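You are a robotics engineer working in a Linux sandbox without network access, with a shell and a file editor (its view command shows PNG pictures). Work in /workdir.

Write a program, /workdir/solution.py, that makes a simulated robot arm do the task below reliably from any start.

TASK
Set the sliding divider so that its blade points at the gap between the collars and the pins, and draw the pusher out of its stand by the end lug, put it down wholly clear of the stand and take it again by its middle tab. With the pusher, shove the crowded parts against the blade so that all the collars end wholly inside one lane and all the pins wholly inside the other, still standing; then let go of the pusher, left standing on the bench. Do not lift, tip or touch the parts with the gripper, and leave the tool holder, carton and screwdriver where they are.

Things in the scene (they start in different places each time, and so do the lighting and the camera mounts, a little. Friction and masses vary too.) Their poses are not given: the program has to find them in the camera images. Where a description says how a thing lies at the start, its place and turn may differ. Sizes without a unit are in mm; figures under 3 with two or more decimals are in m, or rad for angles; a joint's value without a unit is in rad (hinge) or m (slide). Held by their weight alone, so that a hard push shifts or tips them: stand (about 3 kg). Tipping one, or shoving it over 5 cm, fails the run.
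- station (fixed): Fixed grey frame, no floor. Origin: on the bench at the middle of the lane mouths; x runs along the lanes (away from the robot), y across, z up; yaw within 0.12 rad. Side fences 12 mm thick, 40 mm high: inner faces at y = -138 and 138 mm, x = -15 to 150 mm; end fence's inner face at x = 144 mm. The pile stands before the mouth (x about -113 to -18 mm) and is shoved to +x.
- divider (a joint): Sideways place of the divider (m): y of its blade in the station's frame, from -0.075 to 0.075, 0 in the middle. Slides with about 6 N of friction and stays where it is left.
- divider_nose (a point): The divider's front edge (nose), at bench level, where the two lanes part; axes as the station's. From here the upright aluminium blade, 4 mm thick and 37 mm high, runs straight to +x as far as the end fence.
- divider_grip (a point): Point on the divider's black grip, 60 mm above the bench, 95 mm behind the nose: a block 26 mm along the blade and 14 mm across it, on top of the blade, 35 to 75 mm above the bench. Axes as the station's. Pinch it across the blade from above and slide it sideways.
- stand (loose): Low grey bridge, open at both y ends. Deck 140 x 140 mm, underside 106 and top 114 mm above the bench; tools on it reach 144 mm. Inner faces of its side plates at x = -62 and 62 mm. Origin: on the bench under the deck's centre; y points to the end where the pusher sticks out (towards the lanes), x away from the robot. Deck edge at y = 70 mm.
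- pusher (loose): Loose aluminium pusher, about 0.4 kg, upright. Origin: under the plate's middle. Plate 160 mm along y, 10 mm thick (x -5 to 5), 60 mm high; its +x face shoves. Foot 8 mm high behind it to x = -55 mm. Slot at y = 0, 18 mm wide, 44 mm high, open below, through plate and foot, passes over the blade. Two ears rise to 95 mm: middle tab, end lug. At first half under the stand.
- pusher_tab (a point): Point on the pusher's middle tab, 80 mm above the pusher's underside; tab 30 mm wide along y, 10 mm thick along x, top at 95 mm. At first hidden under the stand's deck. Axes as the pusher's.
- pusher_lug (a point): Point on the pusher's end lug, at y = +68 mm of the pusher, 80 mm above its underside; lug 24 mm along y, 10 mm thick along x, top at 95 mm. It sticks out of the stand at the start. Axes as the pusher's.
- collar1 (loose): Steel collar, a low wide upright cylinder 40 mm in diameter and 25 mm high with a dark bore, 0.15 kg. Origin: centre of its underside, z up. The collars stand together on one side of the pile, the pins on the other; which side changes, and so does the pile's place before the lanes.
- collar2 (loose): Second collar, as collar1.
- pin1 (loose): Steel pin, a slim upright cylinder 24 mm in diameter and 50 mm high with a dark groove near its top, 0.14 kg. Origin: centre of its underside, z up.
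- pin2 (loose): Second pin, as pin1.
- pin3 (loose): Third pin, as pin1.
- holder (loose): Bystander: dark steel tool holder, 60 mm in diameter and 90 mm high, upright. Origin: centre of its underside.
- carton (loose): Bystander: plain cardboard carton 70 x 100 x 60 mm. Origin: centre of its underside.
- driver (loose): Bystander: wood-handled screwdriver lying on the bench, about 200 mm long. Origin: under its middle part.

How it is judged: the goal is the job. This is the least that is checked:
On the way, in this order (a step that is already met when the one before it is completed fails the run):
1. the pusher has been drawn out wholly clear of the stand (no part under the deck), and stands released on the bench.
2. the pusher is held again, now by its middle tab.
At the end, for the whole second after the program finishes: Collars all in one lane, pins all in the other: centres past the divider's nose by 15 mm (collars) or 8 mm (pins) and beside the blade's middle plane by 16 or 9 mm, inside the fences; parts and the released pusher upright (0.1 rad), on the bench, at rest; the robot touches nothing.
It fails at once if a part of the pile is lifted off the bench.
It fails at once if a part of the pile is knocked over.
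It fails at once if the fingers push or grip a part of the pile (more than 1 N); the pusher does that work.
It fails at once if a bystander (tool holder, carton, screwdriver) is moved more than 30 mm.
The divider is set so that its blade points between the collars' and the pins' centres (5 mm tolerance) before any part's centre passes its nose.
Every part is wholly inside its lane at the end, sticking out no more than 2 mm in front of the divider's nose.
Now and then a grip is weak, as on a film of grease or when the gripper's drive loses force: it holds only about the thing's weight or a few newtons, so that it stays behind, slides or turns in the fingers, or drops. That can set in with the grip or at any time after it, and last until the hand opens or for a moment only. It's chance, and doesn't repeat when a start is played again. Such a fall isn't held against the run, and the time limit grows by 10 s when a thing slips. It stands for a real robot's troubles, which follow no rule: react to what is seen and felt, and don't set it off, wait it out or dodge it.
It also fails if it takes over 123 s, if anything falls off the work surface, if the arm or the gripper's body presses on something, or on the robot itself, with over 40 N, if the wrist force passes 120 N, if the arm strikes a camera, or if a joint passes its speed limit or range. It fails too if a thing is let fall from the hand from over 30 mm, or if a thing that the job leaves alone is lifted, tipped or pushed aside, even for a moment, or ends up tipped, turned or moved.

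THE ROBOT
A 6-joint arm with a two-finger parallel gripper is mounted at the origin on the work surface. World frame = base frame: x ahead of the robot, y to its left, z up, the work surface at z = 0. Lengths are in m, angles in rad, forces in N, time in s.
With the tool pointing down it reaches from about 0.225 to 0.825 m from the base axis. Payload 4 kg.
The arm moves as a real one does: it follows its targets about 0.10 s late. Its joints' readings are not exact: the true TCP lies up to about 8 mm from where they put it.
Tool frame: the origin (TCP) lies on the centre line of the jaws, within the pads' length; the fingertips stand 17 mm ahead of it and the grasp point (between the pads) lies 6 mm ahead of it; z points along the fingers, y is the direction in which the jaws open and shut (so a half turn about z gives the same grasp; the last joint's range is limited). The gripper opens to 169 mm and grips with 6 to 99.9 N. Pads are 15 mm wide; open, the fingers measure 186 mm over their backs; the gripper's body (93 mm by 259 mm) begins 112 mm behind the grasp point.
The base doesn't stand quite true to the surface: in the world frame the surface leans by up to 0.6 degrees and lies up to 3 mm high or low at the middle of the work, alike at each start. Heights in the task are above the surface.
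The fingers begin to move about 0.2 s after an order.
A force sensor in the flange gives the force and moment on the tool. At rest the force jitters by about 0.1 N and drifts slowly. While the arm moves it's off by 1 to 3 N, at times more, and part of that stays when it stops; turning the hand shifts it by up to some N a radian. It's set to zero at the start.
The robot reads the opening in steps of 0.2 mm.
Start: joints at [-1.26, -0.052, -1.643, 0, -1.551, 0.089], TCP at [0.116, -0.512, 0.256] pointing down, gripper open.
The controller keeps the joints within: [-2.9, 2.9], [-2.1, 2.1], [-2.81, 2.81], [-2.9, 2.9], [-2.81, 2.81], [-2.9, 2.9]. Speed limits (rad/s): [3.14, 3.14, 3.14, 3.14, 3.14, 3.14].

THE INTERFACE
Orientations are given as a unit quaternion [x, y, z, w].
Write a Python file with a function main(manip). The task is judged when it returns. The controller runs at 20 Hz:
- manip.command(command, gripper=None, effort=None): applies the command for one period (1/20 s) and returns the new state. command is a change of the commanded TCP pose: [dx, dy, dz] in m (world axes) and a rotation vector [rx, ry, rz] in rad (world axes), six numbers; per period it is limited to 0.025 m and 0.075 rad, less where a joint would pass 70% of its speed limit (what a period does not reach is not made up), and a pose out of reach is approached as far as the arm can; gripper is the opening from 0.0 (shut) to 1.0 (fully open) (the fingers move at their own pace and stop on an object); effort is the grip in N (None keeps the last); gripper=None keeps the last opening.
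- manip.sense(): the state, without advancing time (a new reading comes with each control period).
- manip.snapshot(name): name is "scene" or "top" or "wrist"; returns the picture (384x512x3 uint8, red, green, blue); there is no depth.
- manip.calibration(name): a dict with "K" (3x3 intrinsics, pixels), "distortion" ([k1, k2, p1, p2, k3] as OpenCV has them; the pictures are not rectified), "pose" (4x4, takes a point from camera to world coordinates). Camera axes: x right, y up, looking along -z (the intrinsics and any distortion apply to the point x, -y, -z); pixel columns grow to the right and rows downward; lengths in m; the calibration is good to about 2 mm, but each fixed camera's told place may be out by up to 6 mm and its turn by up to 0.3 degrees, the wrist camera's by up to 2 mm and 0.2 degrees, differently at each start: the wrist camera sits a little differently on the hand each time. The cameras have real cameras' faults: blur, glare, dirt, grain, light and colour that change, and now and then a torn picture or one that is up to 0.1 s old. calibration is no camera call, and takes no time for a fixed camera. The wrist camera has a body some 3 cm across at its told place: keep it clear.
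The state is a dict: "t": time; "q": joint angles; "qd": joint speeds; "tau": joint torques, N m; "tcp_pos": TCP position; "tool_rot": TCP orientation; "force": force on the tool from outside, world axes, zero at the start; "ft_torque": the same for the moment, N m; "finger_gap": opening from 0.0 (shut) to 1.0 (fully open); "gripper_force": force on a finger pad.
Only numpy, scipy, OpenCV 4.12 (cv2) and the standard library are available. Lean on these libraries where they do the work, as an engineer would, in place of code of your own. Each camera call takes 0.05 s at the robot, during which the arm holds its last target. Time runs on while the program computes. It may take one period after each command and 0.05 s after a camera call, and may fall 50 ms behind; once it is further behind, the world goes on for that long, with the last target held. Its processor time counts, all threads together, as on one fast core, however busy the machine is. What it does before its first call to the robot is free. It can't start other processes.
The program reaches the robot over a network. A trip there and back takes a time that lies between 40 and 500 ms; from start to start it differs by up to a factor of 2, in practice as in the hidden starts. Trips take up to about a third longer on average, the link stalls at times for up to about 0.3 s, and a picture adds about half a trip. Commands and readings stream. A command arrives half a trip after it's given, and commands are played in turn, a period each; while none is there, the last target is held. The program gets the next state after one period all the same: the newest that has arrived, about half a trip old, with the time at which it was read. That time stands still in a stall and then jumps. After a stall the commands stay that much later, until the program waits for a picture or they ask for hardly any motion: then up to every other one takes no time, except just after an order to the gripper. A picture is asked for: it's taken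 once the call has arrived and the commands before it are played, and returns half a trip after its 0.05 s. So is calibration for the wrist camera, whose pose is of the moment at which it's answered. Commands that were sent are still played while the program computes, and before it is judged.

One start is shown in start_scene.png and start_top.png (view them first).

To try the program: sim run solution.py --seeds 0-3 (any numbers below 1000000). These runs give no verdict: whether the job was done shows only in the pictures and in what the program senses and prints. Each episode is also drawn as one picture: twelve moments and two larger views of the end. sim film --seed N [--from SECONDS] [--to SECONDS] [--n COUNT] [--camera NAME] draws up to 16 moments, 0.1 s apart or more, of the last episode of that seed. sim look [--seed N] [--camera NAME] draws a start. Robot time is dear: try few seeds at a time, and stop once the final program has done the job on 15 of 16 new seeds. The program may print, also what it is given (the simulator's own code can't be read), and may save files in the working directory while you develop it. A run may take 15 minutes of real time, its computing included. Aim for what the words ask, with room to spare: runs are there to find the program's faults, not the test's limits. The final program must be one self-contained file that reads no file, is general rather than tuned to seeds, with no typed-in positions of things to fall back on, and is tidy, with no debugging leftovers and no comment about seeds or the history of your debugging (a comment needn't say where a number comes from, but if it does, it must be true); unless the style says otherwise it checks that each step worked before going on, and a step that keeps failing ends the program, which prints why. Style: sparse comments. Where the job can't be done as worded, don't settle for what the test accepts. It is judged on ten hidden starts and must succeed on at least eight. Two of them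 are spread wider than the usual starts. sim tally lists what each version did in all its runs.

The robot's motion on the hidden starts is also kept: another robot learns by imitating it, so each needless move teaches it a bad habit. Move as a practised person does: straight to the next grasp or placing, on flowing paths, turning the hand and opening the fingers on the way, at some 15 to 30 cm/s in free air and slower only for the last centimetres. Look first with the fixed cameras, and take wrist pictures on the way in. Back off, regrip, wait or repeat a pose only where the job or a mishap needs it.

View /workdir/start_scene.png

View /workdir/start_top.png

```bash
cd /workdir; ls -la; sim --help; sim run --help; sim look --help; sim film --help; nproc; python3 -c "import cv2,scipy,numpy;print(cv2.__version__,scipy.__version__,numpy.__version__)"; pip list 2>/dev/null
```

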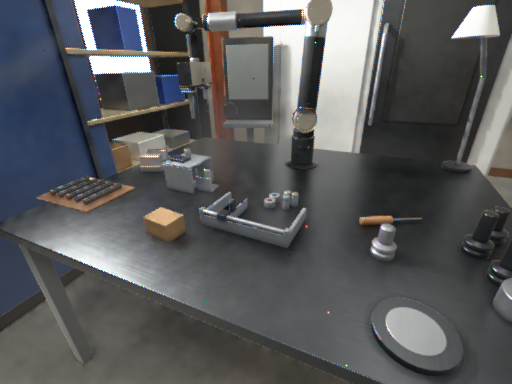

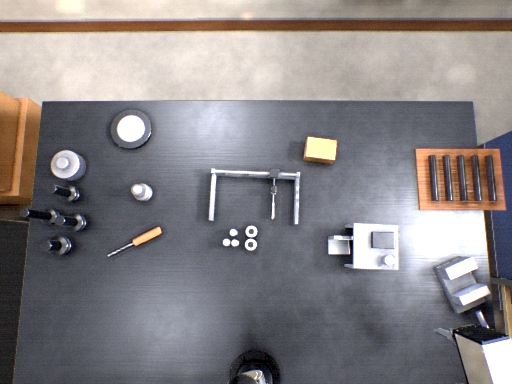

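```text
total 524
drwxr-xr-x  3 agent agent   4096 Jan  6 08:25 .
drwxr-xr-x 23 root  root    4096 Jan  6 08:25 ..
drwxr-xr-x  2 agent agent   4096 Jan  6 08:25 pics
-rw-r--r--  1 agent agent 218499 Jan  1  1970 start_scene.png
-rw-r--r--  1 agent agent 302825 Jan  1  1970 start_top.png
usage: sim [-h] {run,look,film,tally} ...

positional arguments:
  {run,look,film,tally}

options:
  -h, --help            show this help message and exit
usage: sim run [-h] [--seeds SEEDS] [--film] program

positional arguments:
  program

options:
  -h, --help     show this help message and exit
  --seeds SEEDS
  --film
usage: sim look [-h] [--seed SEED] [--camera CAMERA]

options:
  -h, --help       show this help message and exit
  --seed SEED
  --camera CAMERA
usage: sim film [-h] [--seed SEED] [--from START] [--to STOP] [--n N]
                [--camera CAMERA]

options:
  -h, --help       show this help message and exit
  --seed SEED
  --from START
  --to STOP
  --n N
  --camera CAMERA
4
4.12.0 1.16.1 2.3.5
```

```bash
cd /workdir; mkdir -p data; cat > probe.py <<'E'
import numpy as np, cv2, pickle, time, os
def main(m):
    s=m.sense(); print(s)
    out={'state':s}
    for n in ['scene','top','wrist']:
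        c=m.calibration(n); print(n,c)
        out[n]=(m.snapshot(n),c)
        print(m.sense()['t'])
    k=len(os.listdir('data'))
    pickle.dump(out,open(f'data/p{k}.pkl','wb'))
    print(k, dir(m))
E
sim run probe.py --seeds 0; sim look --seed 1; sim look --seed 2 --camera top; ls pics data; sim tally
```

```text
seed 0: ran (2.64 s)
  peaks (forces smoothed over 0.04 s; joint_speed as a share of its limit): {'wrist_N': 0.02, 'joint_speed': 0.0}
  printed:
    {'t': 0.0, 'q': array([-1.26167539, -0.05252854, -1.6453164 ,  0.0035782 , -1.54920266,
            0.08875453]), 'qd': array([ 0.00105985, -0.00062919, -0.00181506, -0.00103812, -0.00186084,
            0.00023937]), 'tau': array([  0.09818323, -24.75917869,  22.11526243,  -1.32951646,
            -0.05392259,   0.09714736]), 'tcp_pos': array([ 0.11596759, -0.51170568,  0.25418205]), 'tool_rot': array([ 0.78054697, -0.62509454,  0.00082419, -0.00159989]), 'force': array([0., 0., 0.]), 'ft_torque': array([-3.22737536e-05, -4.54102024e-04,  2.74691037e-04]), 'gripper_force': 0.0, 'finger_gap': 0.9999467707594037}
    scene {'K': array([[264.21333333,   0.        , 255.5       ],
           [  0.        , 264.21333333, 191.5       ],
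           [  0.        ,   0.        ,   1.        ]]), 'distortion': array([-0.0033,  0.0014,  0.    ,  0.    ,  0.    ]), 'pose': array([[-0.44550263, -0.43039974,  0.78503724,  1.24281102],
           [ 0.89520352, -0.22566201,  0.38430107,  0.34152097],
           [ 0.01175   ,  0.87397524,  0.48582838,  0.48081086],
           [ 0.        ,  0.        ,  0.        ,  1.        ]])}
    0.2583
    top {'K': array([[348.048,   0.   , 253.94 ],
           [  0.   , 347.568, 191.628],
           [  0.   ,   0.   ,   1.   ]]), 'distortion': array([-0.05533,  0.06123, -0.00026,  0.00124, -0.02078]), 'pose': array([[-7.30785255e-03,  9.88487695e-01, -1.51124691e-01,
             4.14554167e-01],
           [-9.99973145e-01, -7.14060733e-03,  1.64932559e-03,
             1.14898810e-03],
           [ 5.51215980e-04,  1.51132686e-01,  9.88513332e-01,
             1.20292890e+00],
           [ 0.00000000e+00,  0.00000000e+00,  0.00000000e+00,
             1.00000000e+00]])}
    0.6583
    wrist {'K': array([[313.736,   0.   , 259.036],
           [  0.   , 313.296, 194.924],
           [  0.   ,   0.   ,   1.   ]]), 'distortion': array([-5.228e-02,  5.812e-02, -8.000e-05,  1.440e-03, -1.937e-02]), 'pose': array([[-0.97550341,  0.21376559,  0.05193617,  0.14152442],
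           [-0.2199719 , -0.94536605, -0.24061462, -0.59181968],
           [-0.00233643, -0.24614488,  0.96923023,  0.46179896],
           [ 0.        ,  0.        ,  0.        ,  1.        ]])}
    1.225
    0 ['PlanningError', '__class__', '__delattr__', '__dict__', '__dir__', '__doc__', '__eq__', '__format__', '__ge__', '__getattribute__', '__getstate__', '__gt__', '__hash__', '__init__', '__init_subclass__', '__le__', '__lt__', '__module__', '__ne__', '__new__', '__reduce__', '__reduce_ex__', '__repr__', '__setattr__', '__sizeof__', '__str__', '__subclasshook__', '__weakref__', 'calibration', 'command', 'sense', 'snapshot']
1 run
picture: /workdir/pics/look_1.png
picture: /workdir/pics/look_2.png
data:
p0.pkl

pics:
look_1.png
look_2.png
version 1, probe.py: 1 runs, on seeds 0; peak wrist force 0 N, highest fall 0 mm, largest shift of a thing to be left alone 0 mm
The program as it stands hasn't run.
```

View /workdir/pics/look_1.png

View /workdir/pics/look_2.png

```bash
cd /workdir; python3 -c "
import pickle,cv2,numpy as np
d=pickle.load(open('data/p0.pkl','rb'))
t=d['top'][0][...,::-1];s=d['scene'][0][...,::-1];w=d['wrist'][0][...,::-1]
a=cv2.resize(t[130:310,180:430],None,fx=5,fy=5,interpolation=cv2.INTER_CUBIC)
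b=cv2.resize(s[130:270,110:360],None,fx=5,fy=5,interpolation=cv2.INTER_CUBIC)
cv2.imwrite('pics/a.png',np.vstack([a,b])); cv2.imwrite('pics/w.png',w)"
```

View /workdir/pics/a.png

View /workdir/pics/w.png

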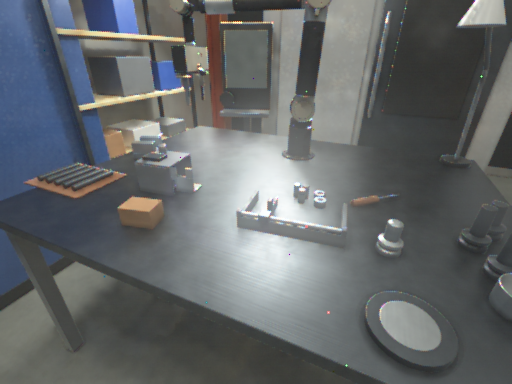

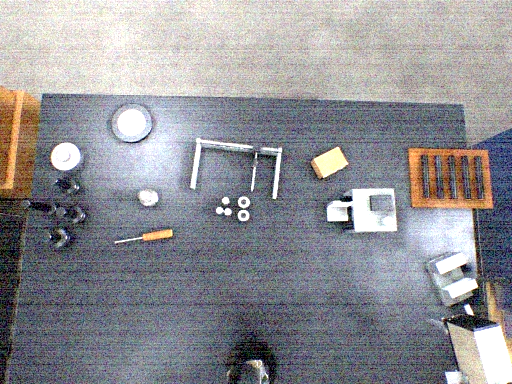

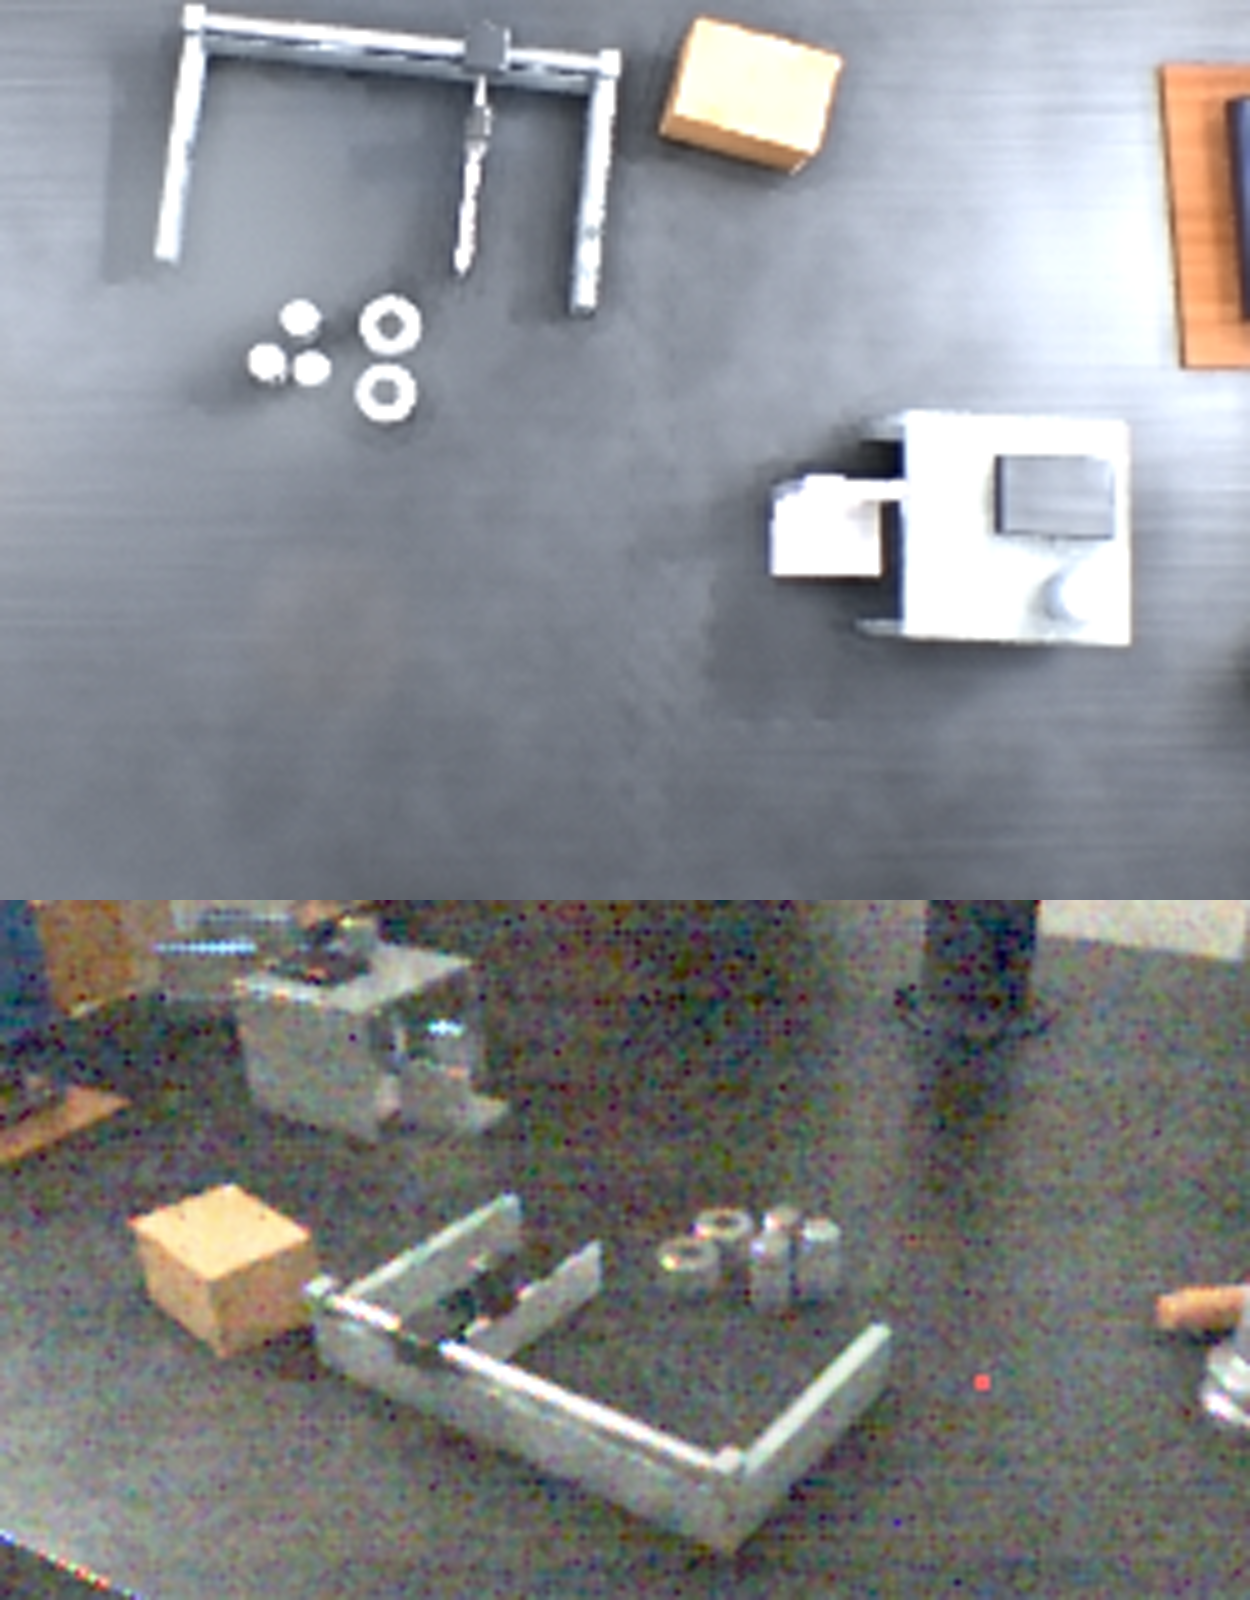

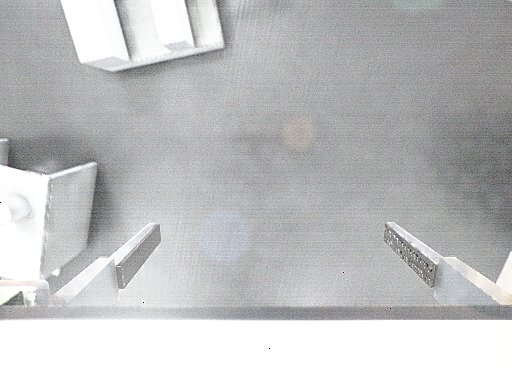

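```bash
cd /workdir; for s in $(seq 3 22); do sim look --seed $s --camera top >/dev/null; done; python3 -c "
import cv2,numpy as np
ims=[cv2.resize(cv2.imread(f'pics/look_{s}.png')[100:330,80:460],None,fx=1.25,fy=1.25) for s in range(3,23)]
cv2.imwrite('pics/a.png',np.vstack([np.hstack(ims[i:i+4]) for i in range(0,20,4)]))"
```

View /workdir/pics/a.png

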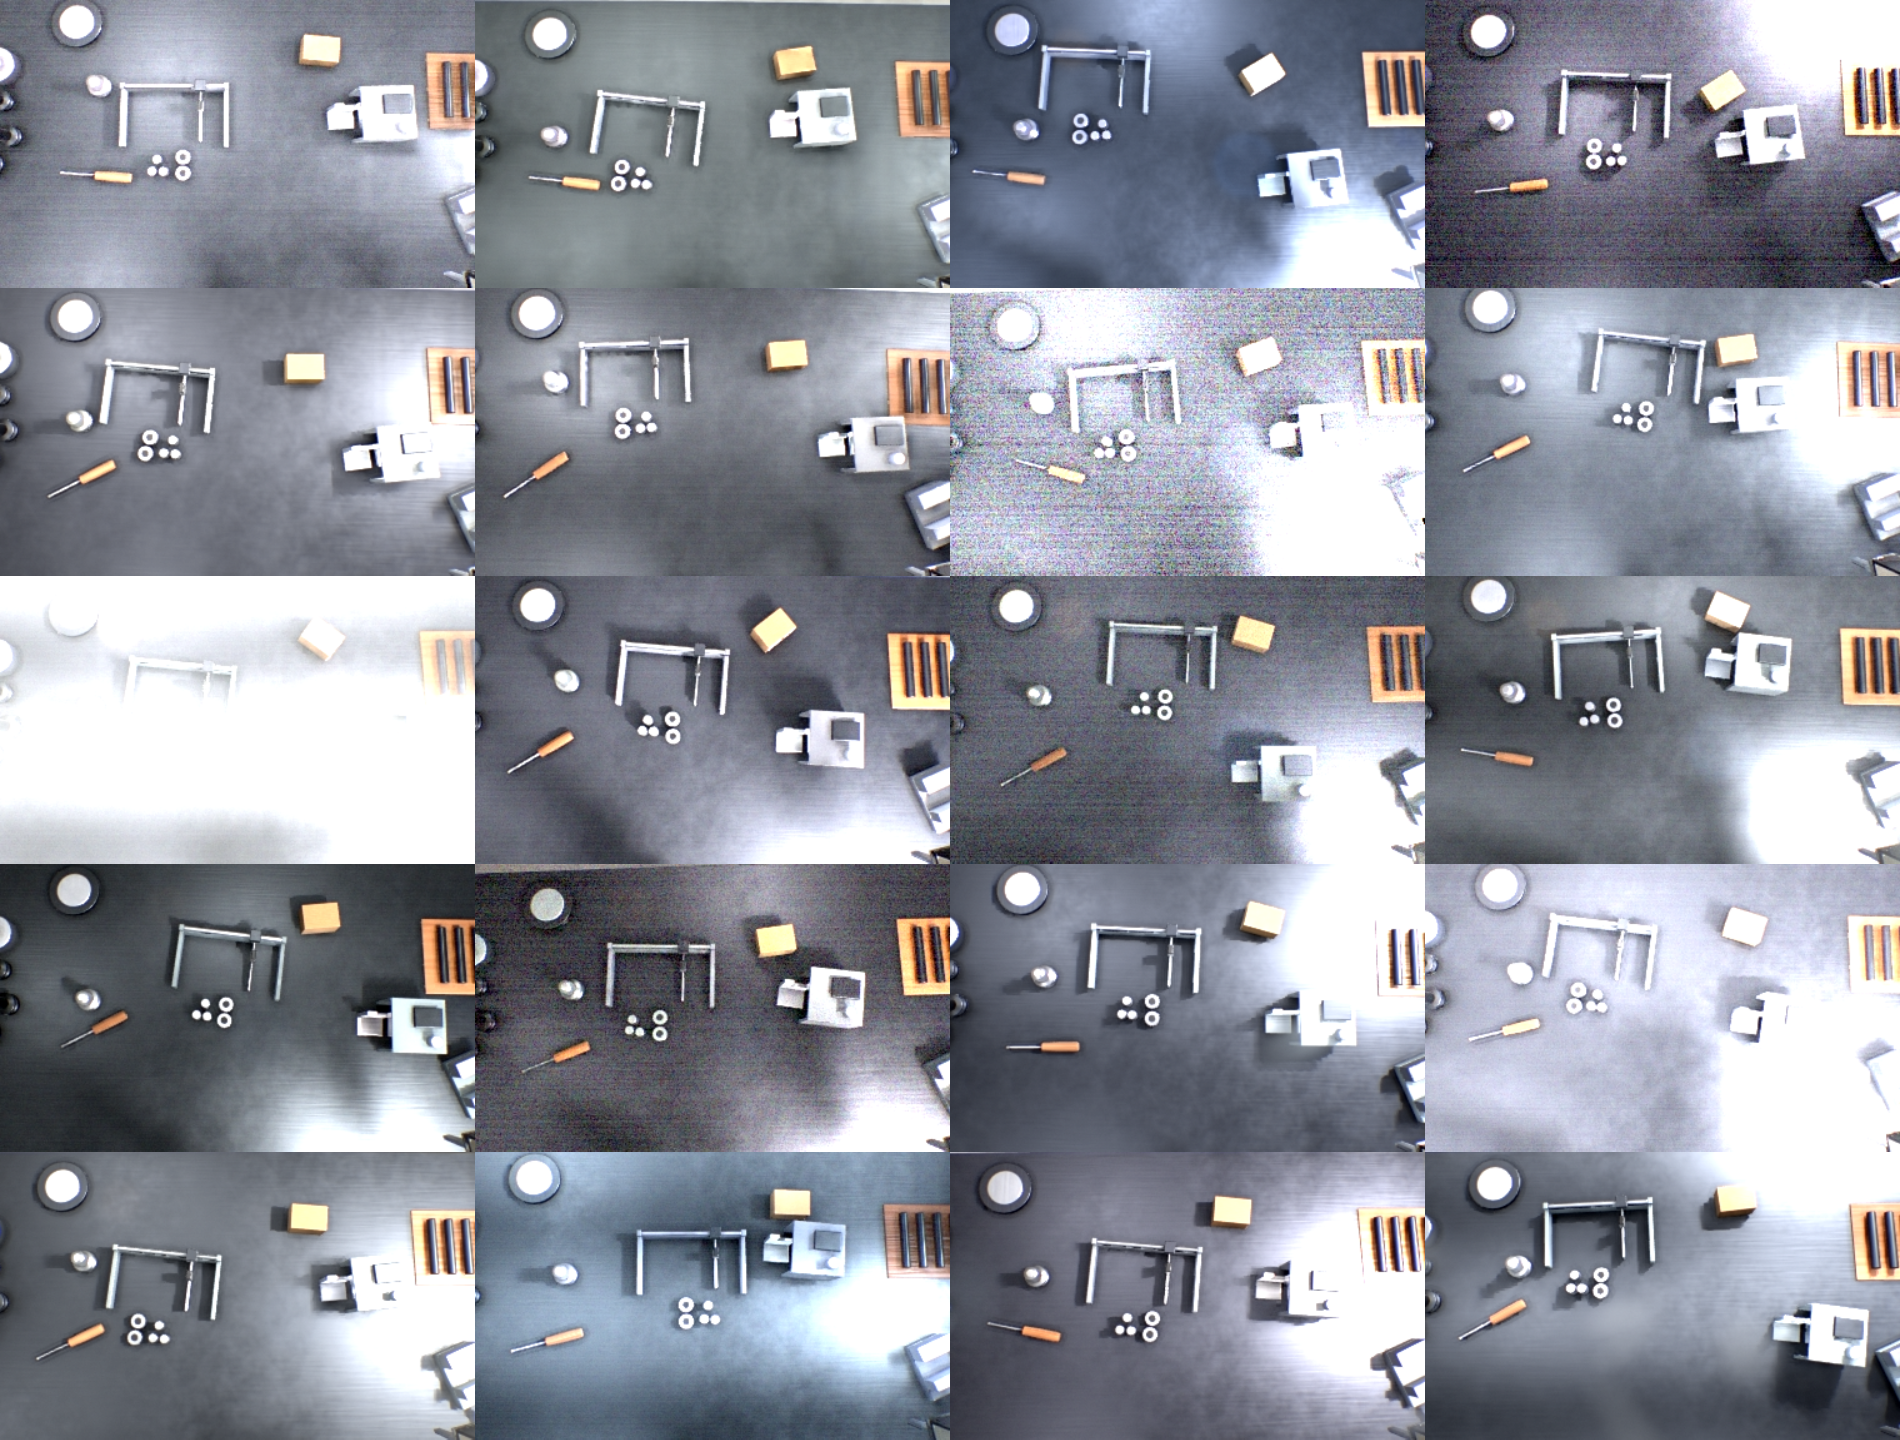

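```bash
cd /workdir; rm data/*; cat > probe.py <<'E'
import numpy as np, cv2, pickle, time, os
from scipy.spatial.transform import Rotation as R
def main(m):
    s=m.sense()
    out={'shots':[],'log':[]}
    P=[s['tcp_pos'].copy(),R.from_quat(s['tool_rot'])]
    def shot(n):
        im=m.snapshot(n); s=m.sense(); c=m.calibration(n)
        out['shots'].append((n,im,c,s,m.sense()))
    def go(p,yaw,g=None):
        Rt=R.from_euler('z',yaw)*R.from_euler('x',np.pi)
        d=np.array(p)-P[0]; rv=(Rt*P[1].inv()).as_rotvec()
        n=int(max(np.linalg.norm(d)/0.25,np.linalg.norm(rv)/0.9,0.4)*20*1.3)
        u=0.5-0.5*np.cos(np.linspace(0,np.pi,n+1))
        for i,du in enumerate(np.diff(u)):
            s=m.command(np.r_[d*du,rv*du],gripper=g); out['log'].append((P[0]+d*u[i+1],s))
        P[0]=np.array(p);P[1]=Rt
        for i in range(4): s=m.command(np.zeros(6)); out['log'].append((P[0],s))
    for n in ['top','scene','top','scene','wrist']: shot(n)
    go([0.47,-0.28,0.24],-np.pi/2,0.3); shot('wrist')
    go([0.47,-0.22,0.24],np.pi/2*0-0.8); shot('wrist')
    go([0.52,0.0,0.22],0); shot('wrist'); shot('top'); shot('scene')
    go([0.56,0.0,0.13],0); shot('wrist')
    k=len(os.listdir('data'))
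    pickle.dump(out,open(f'data/p{k}.pkl','wb'))
    print(k)
E
sim run probe.py --seeds 9-11; sim run probe.py --seeds 20; sim run probe.py --seeds 4;ls pics
```

```text
seed 9: ran (14.73 s)
  peaks (forces smoothed over 0.04 s; joint_speed as a share of its limit): {'wrist_N': 4.63, 'joint_speed': 0.3}
  printed:
    1
seed 10: ran (15.33 s)
  peaks (forces smoothed over 0.04 s; joint_speed as a share of its limit): {'wrist_N': 5.1, 'joint_speed': 0.3}
  printed:
    2
seed 11: ran (13.47 s)
  peaks (forces smoothed over 0.04 s; joint_speed as a share of its limit): {'wrist_N': 6.05, 'joint_speed': 0.3}
  printed:
    0
seed 9 drawn, picture: /workdir/pics/film_4_9.png
seed 10 drawn, picture: /workdir/pics/film_4_10.png
seed 11 drawn, picture: /workdir/pics/film_4_11.png
3 run
seed 20: ran (12.22 s)
  peaks (forces smoothed over 0.04 s; joint_speed as a share of its limit): {'wrist_N': 3.0, 'joint_speed': 0.3}
  printed:
    3
seed 20 drawn, picture: /workdir/pics/film_5_20.png
1 run
seed 4: ran (13.38 s)
  peaks (forces smoothed over 0.04 s; joint_speed as a share of its limit): {'wrist_N': 5.08, 'joint_speed': 0.3}
  printed:
    4
seed 4 drawn, picture: /workdir/pics/film_6_4.png
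1 run
a.png
film_4_10.png
film_4_11.png
film_4_9.png
film_5_20.png
film_6_4.png
look_1.png
look_10.png
look_11.png
look_12.png
look_13.png
look_14.png
look_15.png
look_16.png
look_17.png
look_18.png
look_19.png
look_2.png
look_20.png
look_21.png
look_22.png
look_3.png
look_4.png
look_5.png
look_6.png
look_7.png
look_8.png
look_9.png
w.png
```

```bash
cd /workdir; cat > v.py <<'E'
import pickle,cv2,numpy as np,sys
from scipy.spatial.transform import Rotation as R
np.set_printoptions(precision=4,suppress=True)
rows=[]
for k in range(5):
    d=pickle.load(open(f'data/p{k}.pkl','rb'))
    S=d['shots']
    rows.append(np.hstack([S[i][1][...,::-1] for i in (1,5,7,10)]))
    for n,im,c,s,s2 in S:
        if n=='wrist':
            T=np.eye(4);T[:3,:3]=R.from_quat(s2['tool_rot']).as_matrix();T[:3,3]=s2['tcp_pos']
            H=np.linalg.inv(T)@c['pose']; print(k,round(s['t'],2),round(s2['t'],2),H[:3,3],R.from_matrix(H[:3,:3]).as_euler('xyz',degrees=True),s['tcp_pos'],s2['tcp_pos'],s2['force'])
    print(S[0][2]['pose'][:3,3],S[1][2]['pose'][:3,3], [round(x[3]['t'],2) for x in S[:5]])
cv2.imwrite('pics/a.png',np.vstack(rows))
for p,s in d['log'][:50]: print(round(s['t'],3),p,s['tcp_pos'],s['force'],round(s['finger_gap'],3))
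E
python3 v.py
```

View /workdir/pics/a.png

```text
0 2.07 2.37 [ 0.0836 -0.0082 -0.2076] [165.7917   0.0679  89.9126] [ 0.116  -0.5117  0.2542] [ 0.116  -0.5117  0.2542] [0.1381 0.005  0.1972]
0 5.29 5.55 [ 0.0836 -0.0082 -0.2077] [165.7911   0.0679  89.9127] [ 0.4693 -0.2805  0.2414] [ 0.4695 -0.2804  0.2413] [-0.9233 -0.4459  0.3398]
0 7.33 7.61 [ 0.0836 -0.0082 -0.2076] [165.7904   0.0679  89.9116] [ 0.4699 -0.2202  0.2414] [ 0.4697 -0.2204  0.2414] [ 0.7651 -0.3667  0.5886]
0 9.45 9.75 [ 0.0836 -0.0082 -0.2076] [165.7913   0.0684  89.9116] [ 0.5194 -0.0001  0.2213] [ 0.5195 -0.0003  0.2213] [1.3517 1.1076 1.0676]
0 11.75 12.04 [ 0.0836 -0.0082 -0.2077] [165.7922   0.068   89.9124] [ 0.5602 -0.0003  0.1318] [ 0.5597 -0.0002  0.1313] [2.2609 0.804  0.6696]
[0.4042 0.0035 1.2346] [1.2375 0.358  0.4659] [0.28, 0.72, 1.17, 1.66, 2.07]
1 2.56 2.89 [ 0.0836 -0.0082 -0.2076] [165.7911   0.0686  89.9122] [ 0.116  -0.5117  0.2542] [ 0.116  -0.5117  0.2542] [-0.3211  0.0732 -0.0123]
1 5.86 6.2 [ 0.0836 -0.0082 -0.2076] [165.7913   0.0683  89.9119] [ 0.4696 -0.28    0.2413] [ 0.4697 -0.2801  0.2413] [-0.8333 -0.9282 -1.1805]
1 8.03 8.35 [ 0.0836 -0.0082 -0.2076] [165.7907   0.0683  89.9119] [ 0.4698 -0.2207  0.2414] [ 0.4696 -0.2205  0.2414] [-0.7197  0.5553 -0.984 ]
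1 10.27 10.61 [ 0.0836 -0.0082 -0.2077] [165.7916   0.0684  89.9132] [ 0.5193 -0.0001  0.2213] [ 0.5195 -0.0004  0.2213] [-1.5646  2.7033 -1.1566]
1 12.9 13.27 [ 0.0836 -0.0082 -0.2076] [165.7906   0.0683  89.912 ] [ 0.5601 -0.0006  0.1318] [0.5596 0.0001 0.1313] [-1.6684  1.4551 -0.5586]
[0.4076 0.011  1.2287] [1.2502 0.3486 0.4535] [0.38, 0.93, 1.5, 2.02, 2.56]
2 2.68 3.02 [ 0.0836 -0.0082 -0.2077] [165.7913   0.0682  89.9125] [ 0.116  -0.5117  0.2542] [ 0.116  -0.5117  0.2542] [0.1491 0.122  0.2111]
2 6.11 6.47 [ 0.0836 -0.0082 -0.2076] [165.791    0.0688  89.9123] [ 0.4693 -0.2805  0.2414] [ 0.4695 -0.2804  0.2413] [-0.2603  0.8502 -0.4475]
2 8.33 8.68 [ 0.0836 -0.0082 -0.2076] [165.7908   0.0681  89.9127] [ 0.47   -0.2201  0.2414] [ 0.4697 -0.2203  0.2414] [-0.1448 -0.8879  0.8735]
2 10.61 10.99 [ 0.0836 -0.0082 -0.2077] [165.7914   0.0681  89.911 ] [ 0.5194 -0.0001  0.2213] [ 0.5195 -0.0006  0.2213] [ 0.3445 -1.7785  0.5394]
2 13.51 13.84 [ 0.0836 -0.0082 -0.2076] [165.791    0.0688  89.9123] [ 0.5598 -0.0002  0.1313] [ 0.5596 -0.0002  0.1311] [ 0.8917 -2.0121  0.1398]
[0.434  0.002  1.2342] [1.2459 0.3464 0.4649] [0.42, 0.91, 1.51, 2.09, 2.68]
3 1.7 1.91 [ 0.0836 -0.0082 -0.2076] [165.7911   0.068   89.9126] [ 0.116  -0.5117  0.2542] [ 0.116  -0.5117  0.2542] [-0.0884 -0.0222 -0.1729]
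3 4.72 4.96 [ 0.0836 -0.0082 -0.2077] [165.7916   0.0675  89.9129] [ 0.4693 -0.2801  0.2413] [ 0.4695 -0.2802  0.2413] [0.8199 0.3058 0.0664]
3 6.62 6.84 [ 0.0836 -0.0082 -0.2076] [165.7905   0.0682  89.9115] [ 0.4699 -0.2208  0.2415] [ 0.4696 -0.2205  0.2414] [-2.0032 -0.966   0.4716]
3 8.57 8.78 [ 0.0836 -0.0082 -0.2076] [165.7911   0.0677  89.9119] [ 0.5193 -0.0002  0.2213] [ 0.5195 -0.0002  0.2213] [-3.9323 -4.6415 -0.1811]
3 10.61 10.82 [ 0.0836 -0.0082 -0.2076] [165.7904   0.0682  89.9123] [ 0.5602 -0.0004  0.1318] [ 0.5598 -0.0002  0.1313] [-3.7452 -4.2327  0.3854]
[0.4296 0.0285 1.2302] [1.255  0.3264 0.482 ] [0.27, 0.63, 1.0, 1.35, 1.7]
4 2.12 2.36 [ 0.0836 -0.0082 -0.2076] [165.7915   0.067   89.9125] [ 0.116  -0.5117  0.2542] [ 0.116  -0.5117  0.2542] [0.1599 0.0662 0.0794]
4 5.24 5.53 [ 0.0836 -0.0082 -0.2077] [165.7912   0.068   89.9129] [ 0.4692 -0.2805  0.2414] [ 0.4695 -0.2805  0.2413] [ 0.4236  1.3345 -0.2147]
4 7.29 7.58 [ 0.0836 -0.0082 -0.2077] [165.7916   0.0677  89.9116] [ 0.47   -0.2202  0.2414] [ 0.4697 -0.2203  0.2414] [ 2.4811 -0.7127 -0.1984]
4 9.4 9.68 [ 0.0836 -0.0082 -0.2077] [165.7914   0.068   89.9121] [ 0.5193 -0.0001  0.2213] [ 0.5195 -0.0004  0.2213] [ 4.3196 -0.7767  0.8499]
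4 11.71 11.96 [ 0.0836 -0.0082 -0.2076] [165.7906   0.0682  89.912 ] [ 0.5601 -0.0002  0.1316] [ 0.5597 -0.0002  0.1312] [ 4.8932 -0.3561  0.3127]
[ 0.3982 -0.0014  1.2275] [1.2588 0.3573 0.4674] [0.31, 0.76, 1.23, 1.67, 2.12]
2.417 [ 0.1164 -0.5114  0.2542] [ 0.116  -0.5117  0.2542] [-0.1829  0.0937 -0.0761] 1.0
2.475 [ 0.1178 -0.5105  0.2541] [ 0.116  -0.5117  0.2542] [-0.1704  0.1096  0.0669] 1.0
2.5 [ 0.12   -0.5091  0.254 ] [ 0.116  -0.5117  0.2542] [0.1774 0.0564 0.0053] 1.0
2.567 [ 0.1231 -0.507   0.2539] [ 0.116  -0.5117  0.2542] [ 0.029   0.0313 -0.0399] 1.0
2.6 [ 0.1271 -0.5044  0.2537] [ 0.116  -0.5117  0.2542] [-0.2567  0.3632 -0.2225] 1.0
2.642 [ 0.132  -0.5012  0.2535] [ 0.116  -0.5117  0.2542] [-0.2335  0.1613  0.1683] 1.0
2.708 [ 0.1376 -0.4975  0.2533] [ 0.116  -0.5117  0.2542] [-0.2178  0.0457 -0.1796] 1.0
2.758 [ 0.1441 -0.4933  0.2531] [ 0.1165 -0.5116  0.2545] [-0.489   0.3932  0.1792] 1.0
2.817 [ 0.1513 -0.4886  0.2528] [ 0.1175 -0.5113  0.2551] [ 0.0774 -0.2073  0.6957] 1.0
2.867 [ 0.1592 -0.4834  0.2524] [ 0.1193 -0.5103  0.2554] [-0.1972 -0.3475 -0.132 ] 0.976
2.917 [ 0.1678 -0.4778  0.2521] [ 0.122  -0.5086  0.2555] [0.069  0.8603 0.3041] 0.919
2.967 [ 0.1771 -0.4717  0.2517] [ 0.1255 -0.5063  0.2553] [-0.3491  1.8575  0.1417] 0.85
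3.025 [ 0.1869 -0.4653  0.2513] [ 0.1305 -0.5029  0.2551] [-1.275  -0.5816  0.3222] 0.764
3.067 [ 0.1973 -0.4585  0.2509] [ 0.135  -0.5     0.2549] [ 0.0307 -0.4132 -1.0737] 0.702
3.108 [ 0.2082 -0.4514  0.2505] [ 0.14   -0.4967  0.2547] [-1.0846  0.3614  0.1637] 0.641
3.158 [ 0.2195 -0.444   0.25  ] [ 0.1466 -0.4924  0.2545] [0.7793 0.4504 0.6522] 0.566
3.217 [ 0.2311 -0.4363  0.2496] [ 0.1545 -0.4871  0.2542] [0.7237 0.5946 1.1812] 0.479
3.267 [ 0.2431 -0.4285  0.2491] [ 0.1625 -0.4818  0.2538] [1.5453 0.0003 0.2917] 0.404
3.317 [ 0.2554 -0.4205  0.2486] [ 0.1713 -0.476   0.2535] [ 1.7761 -0.6389  2.5694] 0.339
3.367 [ 0.2678 -0.4123  0.2481] [ 0.1807 -0.4698  0.2532] [1.8339 1.3198 1.192 ] 0.314
3.408 [ 0.2804 -0.4041  0.2476] [ 0.1891 -0.4643  0.2528] [ 1.7227 -0.4073  0.7211] 0.306
3.467 [ 0.293  -0.3959  0.2471] [ 0.2013 -0.4562  0.2524] [ 1.1161 -0.0261 -1.1643] 0.302
3.5 [ 0.3056 -0.3876  0.2466] [ 0.2086 -0.4513  0.2521] [ 0.1717  0.9319 -0.0758] 0.3
3.525 [ 0.3182 -0.3794  0.2461] [ 0.2141 -0.4476  0.2519] [-1.1687  0.3387  0.3497] 0.3
3.608 [ 0.3306 -0.3712  0.2456] [ 0.2333 -0.4347  0.2511] [1.186  3.3202 0.5005] 0.3
3.667 [ 0.3429 -0.3632  0.2451] [ 0.2472 -0.4254  0.2506] [-1.2646  0.2816 -1.1772] 0.3
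3.7 [ 0.3548 -0.3554  0.2446] [ 0.2554 -0.4201  0.2503] [-0.428   0.3753  0.39  ] 0.3
3.767 [ 0.3665 -0.3477  0.2441] [ 0.272  -0.4092  0.2496] [0.4943 1.3765 0.119 ] 0.3
3.825 [ 0.3778 -0.3403  0.2437] [ 0.2866 -0.3995  0.2495] [ 0.5537 -0.4999  1.4557] 0.3
3.85 [ 0.3887 -0.3332  0.2433] [ 0.2927 -0.3953  0.2493] [-0.2808  0.3866  1.412 ] 0.3
3.9 [ 0.3991 -0.3264  0.2428] [ 0.3049 -0.3865  0.2482] [-1.2237  0.4664 -2.2013] 0.3
3.958 [ 0.4089 -0.32    0.2424] [ 0.3191 -0.3763  0.2468] [-0.8303 -0.1031 -1.747 ] 0.3
3.967 [ 0.4182 -0.3139  0.2421] [ 0.3212 -0.3749  0.2467] [ 0.0772 -1.121  -1.7715] 0.3
3.967 [ 0.4268 -0.3083  0.2417] [ 0.3212 -0.3749  0.2467] [ 0.0772 -1.121  -1.7715] 0.3
3.967 [ 0.4347 -0.3031  0.2414] [ 0.3212 -0.3749  0.2467] [ 0.0772 -1.121  -1.7715] 0.3
3.967 [ 0.4419 -0.2984  0.2411] [ 0.3212 -0.3749  0.2467] [ 0.0772 -1.121  -1.7715] 0.3
4.217 [ 0.4483 -0.2942  0.2409] [ 0.3799 -0.3357  0.2441] [ 7.0974  3.735  -0.0895] 0.3
4.267 [ 0.454  -0.2905  0.2406] [ 0.3852 -0.3321  0.2438] [ 2.3309  1.9522 -1.8645] 0.3
4.325 [ 0.4588 -0.2873  0.2404] [ 0.3873 -0.3308  0.2438] [ 1.384   0.5959 -0.3848] 0.3
4.367 [ 0.4628 -0.2847  0.2403] [ 0.3879 -0.3308  0.244 ] [ 0.0825  0.4048 -0.3726] 0.3
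4.408 [ 0.466  -0.2826  0.2402] [ 0.389  -0.3309  0.2444] [-4.4877 -3.3586 -0.3939] 0.3
4.458 [ 0.4682 -0.2812  0.2401] [ 0.3973 -0.3261  0.2443] [-2.7544 -3.5693  0.1721] 0.3
4.517 [ 0.4695 -0.2803  0.24  ] [ 0.4093 -0.3176  0.2436] [-0.0031  2.2347 -0.4087] 0.3
4.575 [ 0.47 -0.28  0.24] [ 0.4209 -0.3111  0.2431] [ 2.7868  1.1134 -0.9328] 0.3
4.617 [ 0.47 -0.28  0.24] [ 0.4278 -0.3066  0.2428] [ 0.9213  1.3821 -0.4743] 0.3
4.658 [ 0.47 -0.28  0.24] [ 0.4342 -0.3023  0.2425] [ 2.5644  1.5741 -0.666 ] 0.3
4.717 [ 0.47 -0.28  0.24] [ 0.4424 -0.2969  0.2422] [ 1.7091  1.1019 -1.0217] 0.3
4.758 [ 0.47 -0.28  0.24] [ 0.4476 -0.2935  0.2419] [ 1.5157 -0.1274  1.1505] 0.3
5.575 [ 0.47   -0.2797  0.24  ] [ 0.4695 -0.2805  0.2413] [ 0.3502  1.3096 -0.2859] 0.3
5.633 [ 0.47   -0.2788  0.24  ] [ 0.4695 -0.2805  0.2413] [ 0.4106  1.5386 -0.0243] 0.3
```

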